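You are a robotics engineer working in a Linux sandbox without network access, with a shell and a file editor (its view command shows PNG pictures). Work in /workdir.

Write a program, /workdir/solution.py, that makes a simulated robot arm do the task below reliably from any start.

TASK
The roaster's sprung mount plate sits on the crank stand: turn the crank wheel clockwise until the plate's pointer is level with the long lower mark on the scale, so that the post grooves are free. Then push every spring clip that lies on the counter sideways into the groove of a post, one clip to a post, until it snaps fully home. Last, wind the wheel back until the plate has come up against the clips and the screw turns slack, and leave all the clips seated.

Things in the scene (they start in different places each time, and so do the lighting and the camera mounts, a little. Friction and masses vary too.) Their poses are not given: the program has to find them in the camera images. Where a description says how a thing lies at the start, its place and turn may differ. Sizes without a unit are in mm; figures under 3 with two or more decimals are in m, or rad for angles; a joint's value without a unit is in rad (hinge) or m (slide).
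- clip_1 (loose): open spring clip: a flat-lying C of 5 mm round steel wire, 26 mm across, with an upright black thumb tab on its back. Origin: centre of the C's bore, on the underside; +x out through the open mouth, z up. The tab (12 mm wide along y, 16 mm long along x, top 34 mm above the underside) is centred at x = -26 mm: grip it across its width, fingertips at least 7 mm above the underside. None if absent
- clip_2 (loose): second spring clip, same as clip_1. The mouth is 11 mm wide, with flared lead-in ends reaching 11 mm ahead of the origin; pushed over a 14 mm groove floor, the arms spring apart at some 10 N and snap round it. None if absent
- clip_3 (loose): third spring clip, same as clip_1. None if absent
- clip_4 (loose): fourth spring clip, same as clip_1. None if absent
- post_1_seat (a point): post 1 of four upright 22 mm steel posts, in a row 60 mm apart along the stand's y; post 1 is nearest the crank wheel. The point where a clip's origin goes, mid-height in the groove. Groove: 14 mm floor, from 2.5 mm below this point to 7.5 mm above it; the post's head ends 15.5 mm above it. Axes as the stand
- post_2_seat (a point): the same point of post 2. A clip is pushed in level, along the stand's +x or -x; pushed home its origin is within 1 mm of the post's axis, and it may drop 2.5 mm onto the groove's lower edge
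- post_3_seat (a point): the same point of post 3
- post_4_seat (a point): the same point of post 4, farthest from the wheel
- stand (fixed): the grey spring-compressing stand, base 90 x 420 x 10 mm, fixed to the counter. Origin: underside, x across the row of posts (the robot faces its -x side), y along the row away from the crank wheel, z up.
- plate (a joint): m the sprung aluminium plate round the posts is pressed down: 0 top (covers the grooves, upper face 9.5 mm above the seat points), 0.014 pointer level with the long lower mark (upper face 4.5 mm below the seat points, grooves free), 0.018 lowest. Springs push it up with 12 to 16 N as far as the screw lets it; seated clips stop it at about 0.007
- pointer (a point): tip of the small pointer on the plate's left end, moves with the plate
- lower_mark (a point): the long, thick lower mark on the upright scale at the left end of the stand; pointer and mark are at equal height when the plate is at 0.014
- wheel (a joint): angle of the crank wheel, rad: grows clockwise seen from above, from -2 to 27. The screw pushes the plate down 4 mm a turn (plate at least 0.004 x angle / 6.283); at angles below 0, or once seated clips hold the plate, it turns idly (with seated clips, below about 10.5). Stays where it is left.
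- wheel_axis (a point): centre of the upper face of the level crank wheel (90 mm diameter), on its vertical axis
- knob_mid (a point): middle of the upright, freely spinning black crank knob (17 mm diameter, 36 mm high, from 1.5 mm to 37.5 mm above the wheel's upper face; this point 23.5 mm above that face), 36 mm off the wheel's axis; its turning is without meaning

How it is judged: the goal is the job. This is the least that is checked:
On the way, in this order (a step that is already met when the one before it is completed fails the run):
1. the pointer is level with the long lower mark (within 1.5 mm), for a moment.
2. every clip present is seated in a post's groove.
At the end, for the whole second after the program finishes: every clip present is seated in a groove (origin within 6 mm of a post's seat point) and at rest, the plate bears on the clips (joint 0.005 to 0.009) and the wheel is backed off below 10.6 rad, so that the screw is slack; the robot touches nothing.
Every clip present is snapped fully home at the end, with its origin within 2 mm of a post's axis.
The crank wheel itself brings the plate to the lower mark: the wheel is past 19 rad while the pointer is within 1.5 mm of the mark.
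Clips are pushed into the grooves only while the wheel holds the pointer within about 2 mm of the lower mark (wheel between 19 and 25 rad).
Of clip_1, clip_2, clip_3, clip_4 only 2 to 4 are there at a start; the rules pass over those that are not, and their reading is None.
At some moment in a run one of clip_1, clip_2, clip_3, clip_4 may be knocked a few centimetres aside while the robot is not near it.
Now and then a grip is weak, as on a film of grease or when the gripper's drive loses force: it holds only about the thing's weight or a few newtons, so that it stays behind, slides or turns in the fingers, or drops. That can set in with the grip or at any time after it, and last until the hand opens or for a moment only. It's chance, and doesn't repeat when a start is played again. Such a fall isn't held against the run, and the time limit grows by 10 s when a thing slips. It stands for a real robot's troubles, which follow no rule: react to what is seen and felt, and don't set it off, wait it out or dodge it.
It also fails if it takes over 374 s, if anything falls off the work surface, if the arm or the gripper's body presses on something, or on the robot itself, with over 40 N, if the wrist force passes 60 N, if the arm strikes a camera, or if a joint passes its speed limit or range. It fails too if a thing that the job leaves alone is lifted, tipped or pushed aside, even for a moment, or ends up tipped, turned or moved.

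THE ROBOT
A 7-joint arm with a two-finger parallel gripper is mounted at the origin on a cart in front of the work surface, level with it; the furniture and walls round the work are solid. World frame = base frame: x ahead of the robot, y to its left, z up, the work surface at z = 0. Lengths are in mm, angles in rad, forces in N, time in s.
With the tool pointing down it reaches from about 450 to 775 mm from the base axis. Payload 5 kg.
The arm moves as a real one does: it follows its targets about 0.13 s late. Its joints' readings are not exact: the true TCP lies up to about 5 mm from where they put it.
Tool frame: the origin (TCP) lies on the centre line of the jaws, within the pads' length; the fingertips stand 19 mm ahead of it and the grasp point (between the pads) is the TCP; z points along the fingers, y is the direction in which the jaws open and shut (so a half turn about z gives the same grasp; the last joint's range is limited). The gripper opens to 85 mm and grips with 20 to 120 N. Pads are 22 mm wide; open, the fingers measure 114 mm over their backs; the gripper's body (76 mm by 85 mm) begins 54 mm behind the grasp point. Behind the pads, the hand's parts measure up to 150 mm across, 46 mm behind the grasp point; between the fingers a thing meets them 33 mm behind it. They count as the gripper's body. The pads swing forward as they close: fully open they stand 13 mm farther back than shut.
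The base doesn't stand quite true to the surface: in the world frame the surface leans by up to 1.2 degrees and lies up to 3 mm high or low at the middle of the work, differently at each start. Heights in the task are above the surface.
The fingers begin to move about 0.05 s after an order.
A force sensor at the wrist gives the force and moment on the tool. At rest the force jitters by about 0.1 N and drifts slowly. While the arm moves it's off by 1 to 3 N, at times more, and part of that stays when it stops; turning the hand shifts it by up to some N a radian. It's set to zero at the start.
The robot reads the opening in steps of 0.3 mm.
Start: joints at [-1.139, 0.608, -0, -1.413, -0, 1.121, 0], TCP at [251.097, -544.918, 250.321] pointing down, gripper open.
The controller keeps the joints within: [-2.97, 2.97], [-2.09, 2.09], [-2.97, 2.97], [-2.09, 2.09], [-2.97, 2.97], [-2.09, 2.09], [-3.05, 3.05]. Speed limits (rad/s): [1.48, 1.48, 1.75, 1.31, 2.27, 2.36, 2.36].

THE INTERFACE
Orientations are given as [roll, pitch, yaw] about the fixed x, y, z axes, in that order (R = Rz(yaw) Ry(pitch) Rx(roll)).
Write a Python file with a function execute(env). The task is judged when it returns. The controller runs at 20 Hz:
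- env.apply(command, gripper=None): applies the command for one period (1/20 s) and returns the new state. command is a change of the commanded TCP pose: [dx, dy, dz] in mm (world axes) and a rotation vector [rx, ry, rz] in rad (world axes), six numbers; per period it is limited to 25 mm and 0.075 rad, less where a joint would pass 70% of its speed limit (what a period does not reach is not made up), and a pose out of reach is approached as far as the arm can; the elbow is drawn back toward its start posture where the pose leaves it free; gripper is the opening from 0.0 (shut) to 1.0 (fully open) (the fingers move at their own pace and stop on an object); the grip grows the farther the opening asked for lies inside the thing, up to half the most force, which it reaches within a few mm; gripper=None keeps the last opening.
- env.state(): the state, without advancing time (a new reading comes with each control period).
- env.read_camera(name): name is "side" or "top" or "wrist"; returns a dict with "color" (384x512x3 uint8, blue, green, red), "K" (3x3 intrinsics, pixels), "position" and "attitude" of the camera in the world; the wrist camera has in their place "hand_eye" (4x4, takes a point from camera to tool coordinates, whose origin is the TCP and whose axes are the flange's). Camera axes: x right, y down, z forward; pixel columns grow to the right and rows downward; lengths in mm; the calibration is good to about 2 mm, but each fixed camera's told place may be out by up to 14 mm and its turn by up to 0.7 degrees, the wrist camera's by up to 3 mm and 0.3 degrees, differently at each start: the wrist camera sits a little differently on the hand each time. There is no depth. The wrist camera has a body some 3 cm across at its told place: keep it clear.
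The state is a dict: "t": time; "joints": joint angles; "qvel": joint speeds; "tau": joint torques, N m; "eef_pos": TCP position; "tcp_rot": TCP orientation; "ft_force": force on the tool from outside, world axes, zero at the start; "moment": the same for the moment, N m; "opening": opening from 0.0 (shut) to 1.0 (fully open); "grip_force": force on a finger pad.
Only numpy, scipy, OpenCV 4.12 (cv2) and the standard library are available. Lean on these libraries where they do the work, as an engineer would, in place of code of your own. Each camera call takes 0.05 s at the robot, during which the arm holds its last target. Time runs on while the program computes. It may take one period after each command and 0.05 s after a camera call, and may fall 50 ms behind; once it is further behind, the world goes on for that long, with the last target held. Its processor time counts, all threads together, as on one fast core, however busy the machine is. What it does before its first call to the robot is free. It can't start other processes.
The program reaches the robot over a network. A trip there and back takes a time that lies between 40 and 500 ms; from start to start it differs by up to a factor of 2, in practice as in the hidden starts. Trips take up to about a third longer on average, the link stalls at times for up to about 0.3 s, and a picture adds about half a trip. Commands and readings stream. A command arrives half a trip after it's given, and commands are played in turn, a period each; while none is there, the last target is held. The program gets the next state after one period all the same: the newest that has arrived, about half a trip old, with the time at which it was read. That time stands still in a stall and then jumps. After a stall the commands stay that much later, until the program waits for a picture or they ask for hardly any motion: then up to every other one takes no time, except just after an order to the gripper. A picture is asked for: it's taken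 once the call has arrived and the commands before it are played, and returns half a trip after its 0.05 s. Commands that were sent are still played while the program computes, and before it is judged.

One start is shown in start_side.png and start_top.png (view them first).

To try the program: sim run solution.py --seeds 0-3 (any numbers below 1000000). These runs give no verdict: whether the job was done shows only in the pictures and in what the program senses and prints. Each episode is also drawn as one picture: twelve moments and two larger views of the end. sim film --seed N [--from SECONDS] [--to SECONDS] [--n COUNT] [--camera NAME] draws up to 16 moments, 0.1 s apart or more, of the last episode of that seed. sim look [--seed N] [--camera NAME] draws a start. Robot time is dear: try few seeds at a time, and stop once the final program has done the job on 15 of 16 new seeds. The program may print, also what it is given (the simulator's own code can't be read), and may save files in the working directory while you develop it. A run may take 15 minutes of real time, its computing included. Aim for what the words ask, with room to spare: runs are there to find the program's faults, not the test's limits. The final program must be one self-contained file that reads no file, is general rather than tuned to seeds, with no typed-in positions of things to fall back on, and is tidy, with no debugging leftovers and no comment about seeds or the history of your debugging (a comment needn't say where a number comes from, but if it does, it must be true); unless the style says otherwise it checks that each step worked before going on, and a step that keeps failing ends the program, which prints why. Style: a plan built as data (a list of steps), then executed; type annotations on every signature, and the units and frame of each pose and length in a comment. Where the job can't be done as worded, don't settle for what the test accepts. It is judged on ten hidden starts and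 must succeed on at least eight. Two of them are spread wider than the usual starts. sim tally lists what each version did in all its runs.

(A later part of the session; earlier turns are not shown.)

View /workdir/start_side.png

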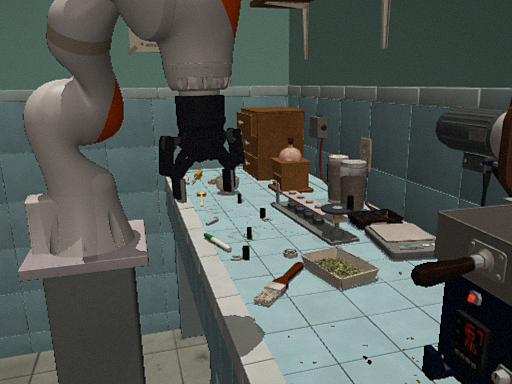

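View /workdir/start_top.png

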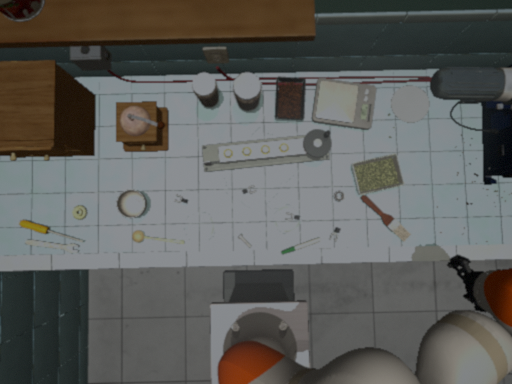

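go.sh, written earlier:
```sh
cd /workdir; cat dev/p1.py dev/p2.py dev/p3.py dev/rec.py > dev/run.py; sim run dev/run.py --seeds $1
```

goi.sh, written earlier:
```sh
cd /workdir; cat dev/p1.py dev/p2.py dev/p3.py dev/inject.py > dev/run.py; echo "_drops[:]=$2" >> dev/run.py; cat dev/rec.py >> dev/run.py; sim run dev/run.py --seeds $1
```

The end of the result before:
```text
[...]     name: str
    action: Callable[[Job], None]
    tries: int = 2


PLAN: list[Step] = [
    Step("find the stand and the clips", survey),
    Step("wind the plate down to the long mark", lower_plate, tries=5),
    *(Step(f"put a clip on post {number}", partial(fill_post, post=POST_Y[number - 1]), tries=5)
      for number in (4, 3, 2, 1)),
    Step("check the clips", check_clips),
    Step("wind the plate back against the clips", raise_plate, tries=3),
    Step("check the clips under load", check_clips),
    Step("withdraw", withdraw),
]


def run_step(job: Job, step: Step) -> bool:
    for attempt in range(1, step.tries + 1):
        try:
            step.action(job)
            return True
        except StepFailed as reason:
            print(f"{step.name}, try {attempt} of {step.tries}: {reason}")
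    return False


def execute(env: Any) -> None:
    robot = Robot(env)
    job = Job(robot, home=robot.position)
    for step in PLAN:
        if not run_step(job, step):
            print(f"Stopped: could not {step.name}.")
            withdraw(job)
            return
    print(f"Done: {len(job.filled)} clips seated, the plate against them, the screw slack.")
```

```bash
cd /workdir; bash dev/go.sh 20-20 2>&1 | tail -70; bash dev/go.sh 30-30 2>&1 | tail -70
```

```text
seed 20: ran (142.0 s, 2.44 s of it while the program computed)
  peaks (forces smoothed over 0.04 s; joint_speed as a share of its limit): {'wrist_N': 26.51, 'joint_speed': 0.65}
  printed:
    [9.0 #3] pads [ 0.68  1.45 -0.11] 0.97
    [9.0 #3] stand [505.43  69.15  53.04] 0.07 0.94
    [9.1 #3] spots [[ 377.93  185.15   20.  ]
     [ 385.93 -170.85   20.  ]
     [ 429.93 -106.85   20.  ]]
    [10.7 #4]   knob 0.78 0.35
    [10.7 #4] wheel [  -0.46 -106.07   35.  ] 1.0 -0.29 -0.37
    [28.1 #6] crank 22.29 15.37 18.44 [ 0.39 -0.35  0.51 -0.2   0.64 -0.34]
    [29.9 #7]   knob 0.8 0.33
    [29.9 #7] wheel [  -0.53 -105.96   35.  ] 1.0 21.99 0.0
    Wheel at 22.0 rad, pointer -0.0 mm from the long mark.
    [39.7 #9]   cand [405.54 182.85  -0.43] 0.98
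    [41.8 #10]   clip [ 0.28  0.16 -0.16] 0.91
    [44.1 #11]   grip 10.64 60.02 [-2.45 -2.77 13.54] [379.91 184.1   28.06]
    [44.1 #11]   clip [ 0.09 -0.27 -0.28] 0.88
    [45.8 #12]   clip [-0.17 -0.07 -0.  ] 0.93
    [45.8 #12]   post [-0.46  1.04  0.  ] 1.0 [26.03  0.23 28.93]
    [52.1 #13]   push [ 1.76 -0.13 -0.35] [-12.47  -0.1    1.56] -2.25 10.64
    [53.8 #14]   at post 180.0 [-28.18 180.85  12.66] [ -1.36 180.57  -3.  ] 1.0
    [57.8 #15]   cand [422.78 -81.62   3.04] 0.98
    [57.8 #15]   cand [ 402.88 -151.67    3.04] 0.93
    [61.5 #16]   clip [-2.01 -1.87 -0.81] 0.96
    [63.8 #17]   grip 10.64 60.17 [-1.51 -0.37 10.51] [ 432.31 -108.     30.87]
    [63.8 #17]   clip [ 0.32 -0.18  0.35] 0.94
    [68.4 #18]   clip [-0.2  -0.17  0.  ] 0.95
    [68.4 #18]   post [-0.21  0.81  0.  ] 1.0 [26.3   0.13 28.29]
    [74.9 #19]   push [ 1.66 -0.16 -0.38] [-13.12  -0.8    0.73] -1.75 10.64
    [76.5 #20]   at post 120.0 [-28.04 120.5   12.65] [ -1.21 120.41  -3.  ] 0.97
    [80.7 #21]   cand [ 403.08 -151.56    3.75] 0.97
    [83.4 #22]   clip [-0.24 -1.26 -1.07] 0.91
    [85.6 #23]   grip 10.64 60.6 [-3.29 -0.01 16.38] [ 386.84 -172.23   31.37]
    [85.6 #23]   clip [ 0.22 -0.17  0.19] 0.92
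    [89.9 #24]   clip [-0.21 -0.24  0.  ] 0.96
    [89.9 #24]   post [ 0.1   0.44 -0.  ] 1.0 [26.22  0.15 28.5 ]
    [96.2 #25]   push [ 1.47 -0.08 -0.38] [-14.81   0.14   2.73] -1.75 10.64
    [97.8 #26]   at post 60.0 [-28.54  60.99  12.2 ] [-1.26 59.91 -2.64] 0.99
    [102.6 #27] rescan []
    [107.6 #28]   at post 180.0 [-27.4  180.69  12.77] [  0.44 179.7   -0.97] 1.0
    [107.7 #28]   at post 120.0 [-27.74 120.11  10.62] [  0.17 120.84  -3.  ] 1.0
    [109.7 #29]   at post 60.0 [-27.31  61.31  13.6 ] [ 0.48 61.08 -0.3 ] 1.0
    [111.8 #30]   knob 0.83 0.34
    [111.8 #30] wheel [  -0.51 -106.03   35.  ] 1.0 21.98 -0.02
    [125.4 #32] crank -15.69 15.37 26.79 [ 0.53 -0.12  0.5   0.81  0.68 -0.49]
    [127.1 #33]   knob 0.82 0.35
    [127.1 #33] wheel [  -0.57 -105.98   35.  ] 1.0 6.29 0.0
    Wheel at 6.3 rad, plate held 7.0 mm down.
    [137.0 #35]   at post 180.0 [-26.16 181.23  17.32] [ -0.25 180.56   0.2 ] 1.0
    [137.1 #35]   at post 120.0 [-25.94 120.34  17.44] [ -0.02 120.13   0.31] 1.0
    [139.1 #36]   at post 60.0 [-25.84  61.18  17.54] [ 0.03 60.79  0.34] 1.0
    Done: 3 clips seated, the plate against them, the screw slack.
    /workdir/data/r_4812.pkl
seed 20 drawn, picture: /workdir/pics/film_23_20.png
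1 run
seed 30: ran (167.29 s, 3.02 s of it while the program computed)
  peaks (forces smoothed over 0.04 s; joint_speed as a share of its limit): {'wrist_N': 26.23, 'joint_speed': 0.64}
  printed:
    [8.7 #3] pads [-1.16  1.37  2.21] 1.0
    [8.7 #3] stand [ 626.45 -111.5    54.91] -0.09 0.96
    [8.8 #3] spots [[ 394.95  -73.5    20.  ]
     [ 480.95 -119.5    20.  ]
     [ 568.95  278.5    20.  ]]
    [10.8 #4]   knob 0.95 0.25
    [10.8 #4] wheel [  -0.57 -105.91   35.  ] 1.0 0.87 0.96
    [27.7 #6] crank 21.12 15.37 21.74 [ 0.4   0.04  0.4  -0.47  0.78 -0.28]
    [29.6 #7]   knob 0.89 0.19
    [29.6 #7] wheel [  -0.6  -105.83   35.  ] 1.0 21.99 -0.01
    Wheel at 22.0 rad, pointer +0.2 mm from the long mark.
    [39.5 #9]   cand [546.51 276.3    2.62] 0.96
    [39.6 #9]   cand [687.95 299.85   2.62] 0.61
    [45.1 #10]   clip [-1.6   0.74 -3.49] 0.96
    [47.5 #11]   grip 10.64 59.76 [-0.85  0.61  4.45] [573.33 283.13  27.77]
    [47.5 #11]   clip [-0.05 -0.32  0.44] 0.96
    [52.9 #12]   clip [-0.74  0.18  0.  ] 0.87
    [62.2 #14]   felt [-2.97  0.01 14.26] [573.55 283.49  31.49]
    put a clip on post 4, try 1 of 5: the clip has shifted in the jaws
    [66.1 #15]   cand [597.77 277.5    2.6 ] 0.98
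    [68.4 #16]   clip [-0.75 -0.62 -3.22] 0.96
    [70.7 #17]   grip 10.64 59.98 [-3.11 -1.92 14.36] [571.96 283.92  28.31]
    [70.7 #17]   clip [ 0.09 -0.31  0.39] 0.96
    [73.2 #18]   clip [-0.02  0.01 -0.  ] 0.96
    [73.2 #18]   post [-0.46  0.47 -0.  ] 1.0 [25.93  0.35 28.54]
    [80.3 #19]   push [ 2.32  0.02 -0.22] [-7.24 -0.26  1.02] -2.25 10.64
    [82.1 #20]   at post 180.0 [-28.54 180.45  10.65] [ -0.63 180.47  -3.  ] 0.92
    [85.4 #21]   cand [ 487.83 -148.86    3.51] 0.98
    [85.4 #21]   cand [422.31 -80.19   3.51] 0.97
    [88.7 #22]   clip [-1.29 -0.07 -3.05] 0.96
    [91.2 #23]   grip 10.64 59.98 [-2.24 -0.17 10.08] [ 482.64 -122.15   29.12]
    [91.2 #23]   clip [ 0.07 -0.29  0.73] 0.96
    [94.3 #24]   clip [-0.15 -0.03  0.  ] 0.96
    [94.3 #24]   post [-0.14  0.19 -0.  ] 1.0 [25.98  0.34 27.94]
    [101.6 #25]   push [ 0.99 -0.03 -0.46] [-15.42  -0.01   2.01] -1.75 10.64
    [103.4 #26]   at post 120.0 [-28.58 120.76  10.88] [ -0.79 120.32  -3.  ] 0.92
    [106.9 #27]   cand [422.14 -79.78   3.42] 0.98
    [109.3 #28]   clip [-1.27 -0.4  -4.15] 0.96
    [111.6 #29]   grip 10.64 59.87 [-2.08  0.35 13.93] [396.25 -75.82  28.24]
    [111.6 #29]   clip [-0.23 -0.3   0.31] 0.95
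    [113.8 #30]   clip [-0.01 -0.09 -0.  ] 0.96
    [113.8 #30]   post [-0.01  0.11 -0.  ] 1.0 [26.32  0.29 27.16]
    [120.8 #31]   push [ 1.1  -0.02 -0.45] [-15.48  -0.08   1.38] -1.75 10.64
    [122.5 #32]   at post 60.0 [-28.92  60.12  10.62] [-1.   59.71 -3.  ] 0.92
    [127.0 #33] rescan []
    [131.6 #34]   at post 180.0 [-27.88 180.62  11.11] [ -0.22 179.95  -3.  ] 1.0
    [131.6 #34]   at post 120.0 [-28.1  120.41   9.57] [ -0.19 120.67  -4.06] 1.0
    [133.9 #35]   at post 60.0 [-27.83  60.48  10.87] [-0.04 60.59 -3.  ] 1.0
    [136.0 #36]   knob 0.9 0.18
    [136.0 #36] wheel [  -0.52 -105.85   35.  ] 1.0 21.99 0.0
    [150.0 #38] crank -15.7 15.37 26.38 [ 0.3  -0.1   0.27  0.89  0.65 -0.56]
    [151.9 #39]   knob 0.91 0.43
    [151.9 #39] wheel [  -0.52 -105.79   35.  ] 1.0 6.29 0.01
    Wheel at 6.3 rad, plate held 6.5 mm down.
    [161.9 #41]   at post 180.0 [-26.27 180.98  16.87] [ -0.34 180.27  -0.22] 1.0
    [162.0 #41]   at post 120.0 [-26.28 120.36  15.45] [ -0.27 119.64  -1.51] 1.0
    [164.2 #42]   at post 60.0 [-26.    60.44  16.68] [ 0.02 60.48 -0.29] 1.0
    Done: 3 clips seated, the plate against them, the screw slack.
    /workdir/data/r_24548.pkl
seed 30 drawn, picture: /workdir/pics/film_24_30.png
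1 run
```

```bash
cd /workdir; cat dev/inject.py; bash dev/goi.sh 12 "[-14,None,-24,-110]" 2>&1 | tail -120
```

```text

# dev only: let the clip slide out at chosen moments
_drops=[]
_ph=push_home; _cc=carry_clip
def push_home(job,post,held):
    if _drops and _drops[0] is not None:
        x=_drops.pop(0); r=job.robot; D('INJECT',x)
        if x>-50:
            mv=r.move
            def move(p,*a,**k):
                r.move=mv; mv(job.at(x-held[0,3],post,held[2,3]),speed=40); r.hold(.3); r.set_gap(12.6); r.hold(1.2)
                if x>-18: r.set_gap(20); r.hold(.5); mv(r.position+45*Z); 
                r.set_gap(0); r.hold(.5)
                if x>-18: r.look(); job.doubtful=True; raise StepFailed('injected hang')
                mv(p,*a,**k)
            r.move=move
        else:
            r.move(job.at(x-held[0,3],post,held[2,3])); r.set_gap(12.6 if x>-70 else 30); r.hold(1.2); r.set_gap(0); r.hold(.8)
    elif _drops: _drops.pop(0)
    _ph(job,post,held)
seed 12: ran (265.04 s, 4.4 s of it while the program computed)
  peaks (forces smoothed over 0.04 s; joint_speed as a share of its limit): {'wrist_N': 33.42, 'joint_speed': 0.61}
  printed:
    [8.8 #3] pads [ 1.49  1.05 -0.96] 1.0
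    [8.9 #3] stand [589.    39.49  55.16] 0.04 0.94
    [8.9 #3] spots [[431.5  105.49  20.  ]
     [503.5  187.49  20.  ]]
    [10.7 #4]   knob 0.95 0.18
    [10.7 #4] wheel [  -0.07 -105.78   35.  ] 1.0 -0.46 -0.51
    [28.1 #6] crank 22.45 15.37 15.81 [ 0.38 -0.2   0.43 -0.15  0.72 -0.23]
    [29.9 #7]   knob 0.9 0.2
    [29.9 #7] wheel [  -0.08 -105.71   35.  ] 1.0 21.98 -0.01
    Wheel at 22.0 rad, pointer +0.2 mm from the long mark.
    [39.7 #9]   cand [454.4  100.39   2.17] 0.98
    [39.7 #9]   cand [475.39 179.12   2.17] 0.98
    [45.0 #10]   clip [-3.25  0.38 -2.59] 0.96
    [47.4 #11]   grip 10.94 59.8 [-2.79  1.25  9.22] [503.53 187.24  28.24]
    [47.4 #11]   clip [ 0.26 -0.43  0.89] 0.95
    [51.5 #11] INJECT -14
    [52.5 #12]   clip [-0.02 -0.01 -0.  ] 0.96
    [52.5 #12]   post [-0.91  0.81  0.  ] 0.97 [26.29  0.34 27.77]
    put a clip on post 4, try 1 of 5: injected hang
    [60.4 #14]   at post 180.0 [-42.94 179.8    7.14] [-13.25 180.37  -1.98] 1.0
    [62.5 #15]   grip 10.64 61.35 [-1.09 -0.68  4.11] [538.24 217.28  73.1 ]
    [71.4 #17]   felt [-4.99 -2.27 24.16] [503.31 187.52  33.67]
    [75.0 #18]   cand [454.76 100.02   2.17] 0.98
    [75.0 #18]   cand [533.38 178.89   2.17] 0.66
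    [77.2 #19]   clip [-1.29  0.23  2.03] 0.69
    [79.3 #20]   grip 10.64 60.89 [-2.22 -0.52  6.15] [507.35 186.98  32.78]
    [79.3 #20]   clip [-0.29 -0.79  1.62] 0.6
    [81.3 #21]   clip [-0.11  0.08  0.  ] 0.65
    [81.3 #21]   post [-0.42  0.48  0.  ] 0.97 [25.67  0.79 26.96]
    [87.0 #22]   push [-1.34 -0.53 -0.12] [ 3.13 -5.18 -4.82] -0.25 10.64
    [88.6 #23]   at post 180.0 [-28.35 181.13  12.49] [ -1.42 180.68  -3.  ] 1.0
    [91.5 #24]   cand [455.23  99.73   2.68] 0.97
    [95.6 #25]   clip [-2.39 -0.36 -3.31] 0.96
    [97.8 #26]   grip 10.94 59.95 [-2.61 -0.36  9.4 ] [472.13 122.56  28.02]
    [97.8 #26]   clip [ 0.2  -0.28  0.91] 0.96
    [100.9 #26] INJECT -24
    [102.0 #27]   clip [-0.03  0.04  0.  ] 0.96
    [102.0 #27]   post [0.05 0.1  0.  ] 0.93 [26.21  0.33 27.74]
    [106.2 #28]   push [-20.97  -0.02   0.01] [0.1  0.32 0.81] 4.75 0.0
    put a clip on post 3, try 1 of 5: the clip did not snap home
    [111.7 #30]   at post 120.0 [-30.93 123.25  21.53] [ -6.   122.65   3.  ] 0.53
    [113.7 #31]   tipped [517.57 161.02  14.38] 0.67 [ 0.99  0.03 -0.1 ] -7.96
    [113.7 #31]   tipped [517.57 161.02  14.38] 0.76 [ 0.94 -0.07 -0.35] -0.49
    A clip lies tipped over or hemmed in: moving it.
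    [113.7 #31]   beside 1 -6 -1 [-70.01 123.35 -29.01]
    [115.9 #32]   refit [-0.03 -0.21  0.54] 0.85
    [122.9 #34]   felt [-5.85 -1.93 25.55] [513.71 159.2   21.03]
    [124.8 #35]   grip 10.35 59.23 [-2.18  0.47  3.58] [513.67 159.27  25.09]
    [124.8 #35]   clearing [471.7  122.62   0.28] 4.97 -0.66
    [132.6 #37]   felt [-4.9  -2.42 28.42] [471.85 122.56  22.26]
    [140.1 #39]   grip 9.76 59.67 [-1.29  1.38  5.48] [470.01 129.14  25.61]
    [148.2 #41]   felt [-0.63 -4.5  21.1 ] [473.5  116.29  39.58]
    [154.5 #42]   cand [476.91  98.48   2.78] 0.98
    [157.8 #43]   clip [-1.88  0.21 -2.96] 0.96
    [160.2 #44]   grip 10.94 59.76 [-2.31 -1.37  9.47] [470.69 125.61  28.48]
    [160.2 #44]   clip [ 0.21 -0.33  0.82] 0.96
    [162.3 #44] INJECT -110
    [165.6 #45]   clip [-0.3  -5.19 -0.  ] 0.06
    put a clip on post 3, try 2 of 5: the clip is not where it should be
    [168.7 #46]   tipped [423.69 108.6   14.38] 0.84 [0.07 0.99 0.12] -2.08
    [168.7 #46]   tipped [423.69 108.6   14.38] 0.85 [0.18 0.98 0.01] -3.7
    [168.8 #46]   tipped [423.69 108.6   14.38] 0.85 [0.18 0.98 0.  ] -4.49
    A clip lies tipped over or hemmed in: moving it.
    [168.8 #46]   beside 0 0 -1 [-162.64   71.88  -29.03]
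    [172.0 #47]   refit [0.88 2.16 1.4 ] 0.69
    [179.9 #49]   felt [-6.1  -2.75 32.42] [424.45 106.11  19.61]
    [182.0 #50]   grip 14.78 56.55 [-0.84 -0.29  4.54] [424.53 106.1   23.68]
    [182.0 #50]   clearing [471.7  122.62   0.28] 4.97 0.66
    [186.2 #52]   felt [-5.82 -1.73 28.75] [471.81 122.61  23.88]
    [193.9 #54]   grip 14.19 57.44 [-0.75  0.37  2.78] [473.45 116.19  25.57]
    [203.6 #56]   felt [-4.51  2.91 21.66] [470.   128.9   30.16]
    [210.0 #57]   cand [493.95 132.54   2.39] 0.97
    [212.3 #58]   clip [-0.5  -0.7  -1.84] 0.96
    [214.5 #59]   grip 10.64 59.93 [-2.39  0.21  8.71] [470.85 119.59  29.18]
    [214.5 #59]   clip [ 0.09 -0.33  0.4 ] 0.96
    [216.6 #60]   clip [ 0.05 -0.02  0.  ] 0.96
    [216.6 #60]   post [-0.27  0.43  0.  ] 1.0 [26.06  0.35 28.23]
    [222.5 #61]   push [ 1.49 -0.04 -0.46] [-14.39  -0.46   1.13] -1.75 10.64
    [224.1 #62]   at post 120.0 [-28.17 120.84  12.56] [ -1.28 120.42  -3.  ] 1.0
    [229.2 #63] rescan []
    [234.2 #64]   at post 180.0 [-27.95 181.05  11.02] [ -0.26 179.66  -3.  ] 1.0
    [234.3 #64]   at post 120.0 [-27.96 120.47  10.74] [ -0.1  120.64  -3.  ] 1.0
    [236.9 #65]   knob 0.9 0.2
    [236.9 #65] wheel [  -0.08 -105.76   35.  ] 1.0 21.98 0.0
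    [250.5 #67] crank -15.7 15.37 24.24 [ 0.38 -0.1   0.45  0.78  0.65 -0.52]
    [252.2 #68]   knob 0.96 0.2
    [252.2 #68] wheel [  -0.08 -105.74   35.  ] 1.0 6.31 0.03
    Wheel at 6.3 rad, plate held 6.7 mm down.
    [262.1 #70]   at post 180.0 [-26.41 181.51  16.75] [ -0.5  180.45  -0.34] 1.0
    [262.2 #70]   at post 120.0 [-26.24 120.39  16.03] [ -0.27 119.72  -1.01] 1.0
    Done: 2 clips seated, the plate against them, the screw slack.
    /workdir/data/r_53412.pkl
seed 12 drawn, picture: /workdir/pics/film_25_12.png
1 run
```

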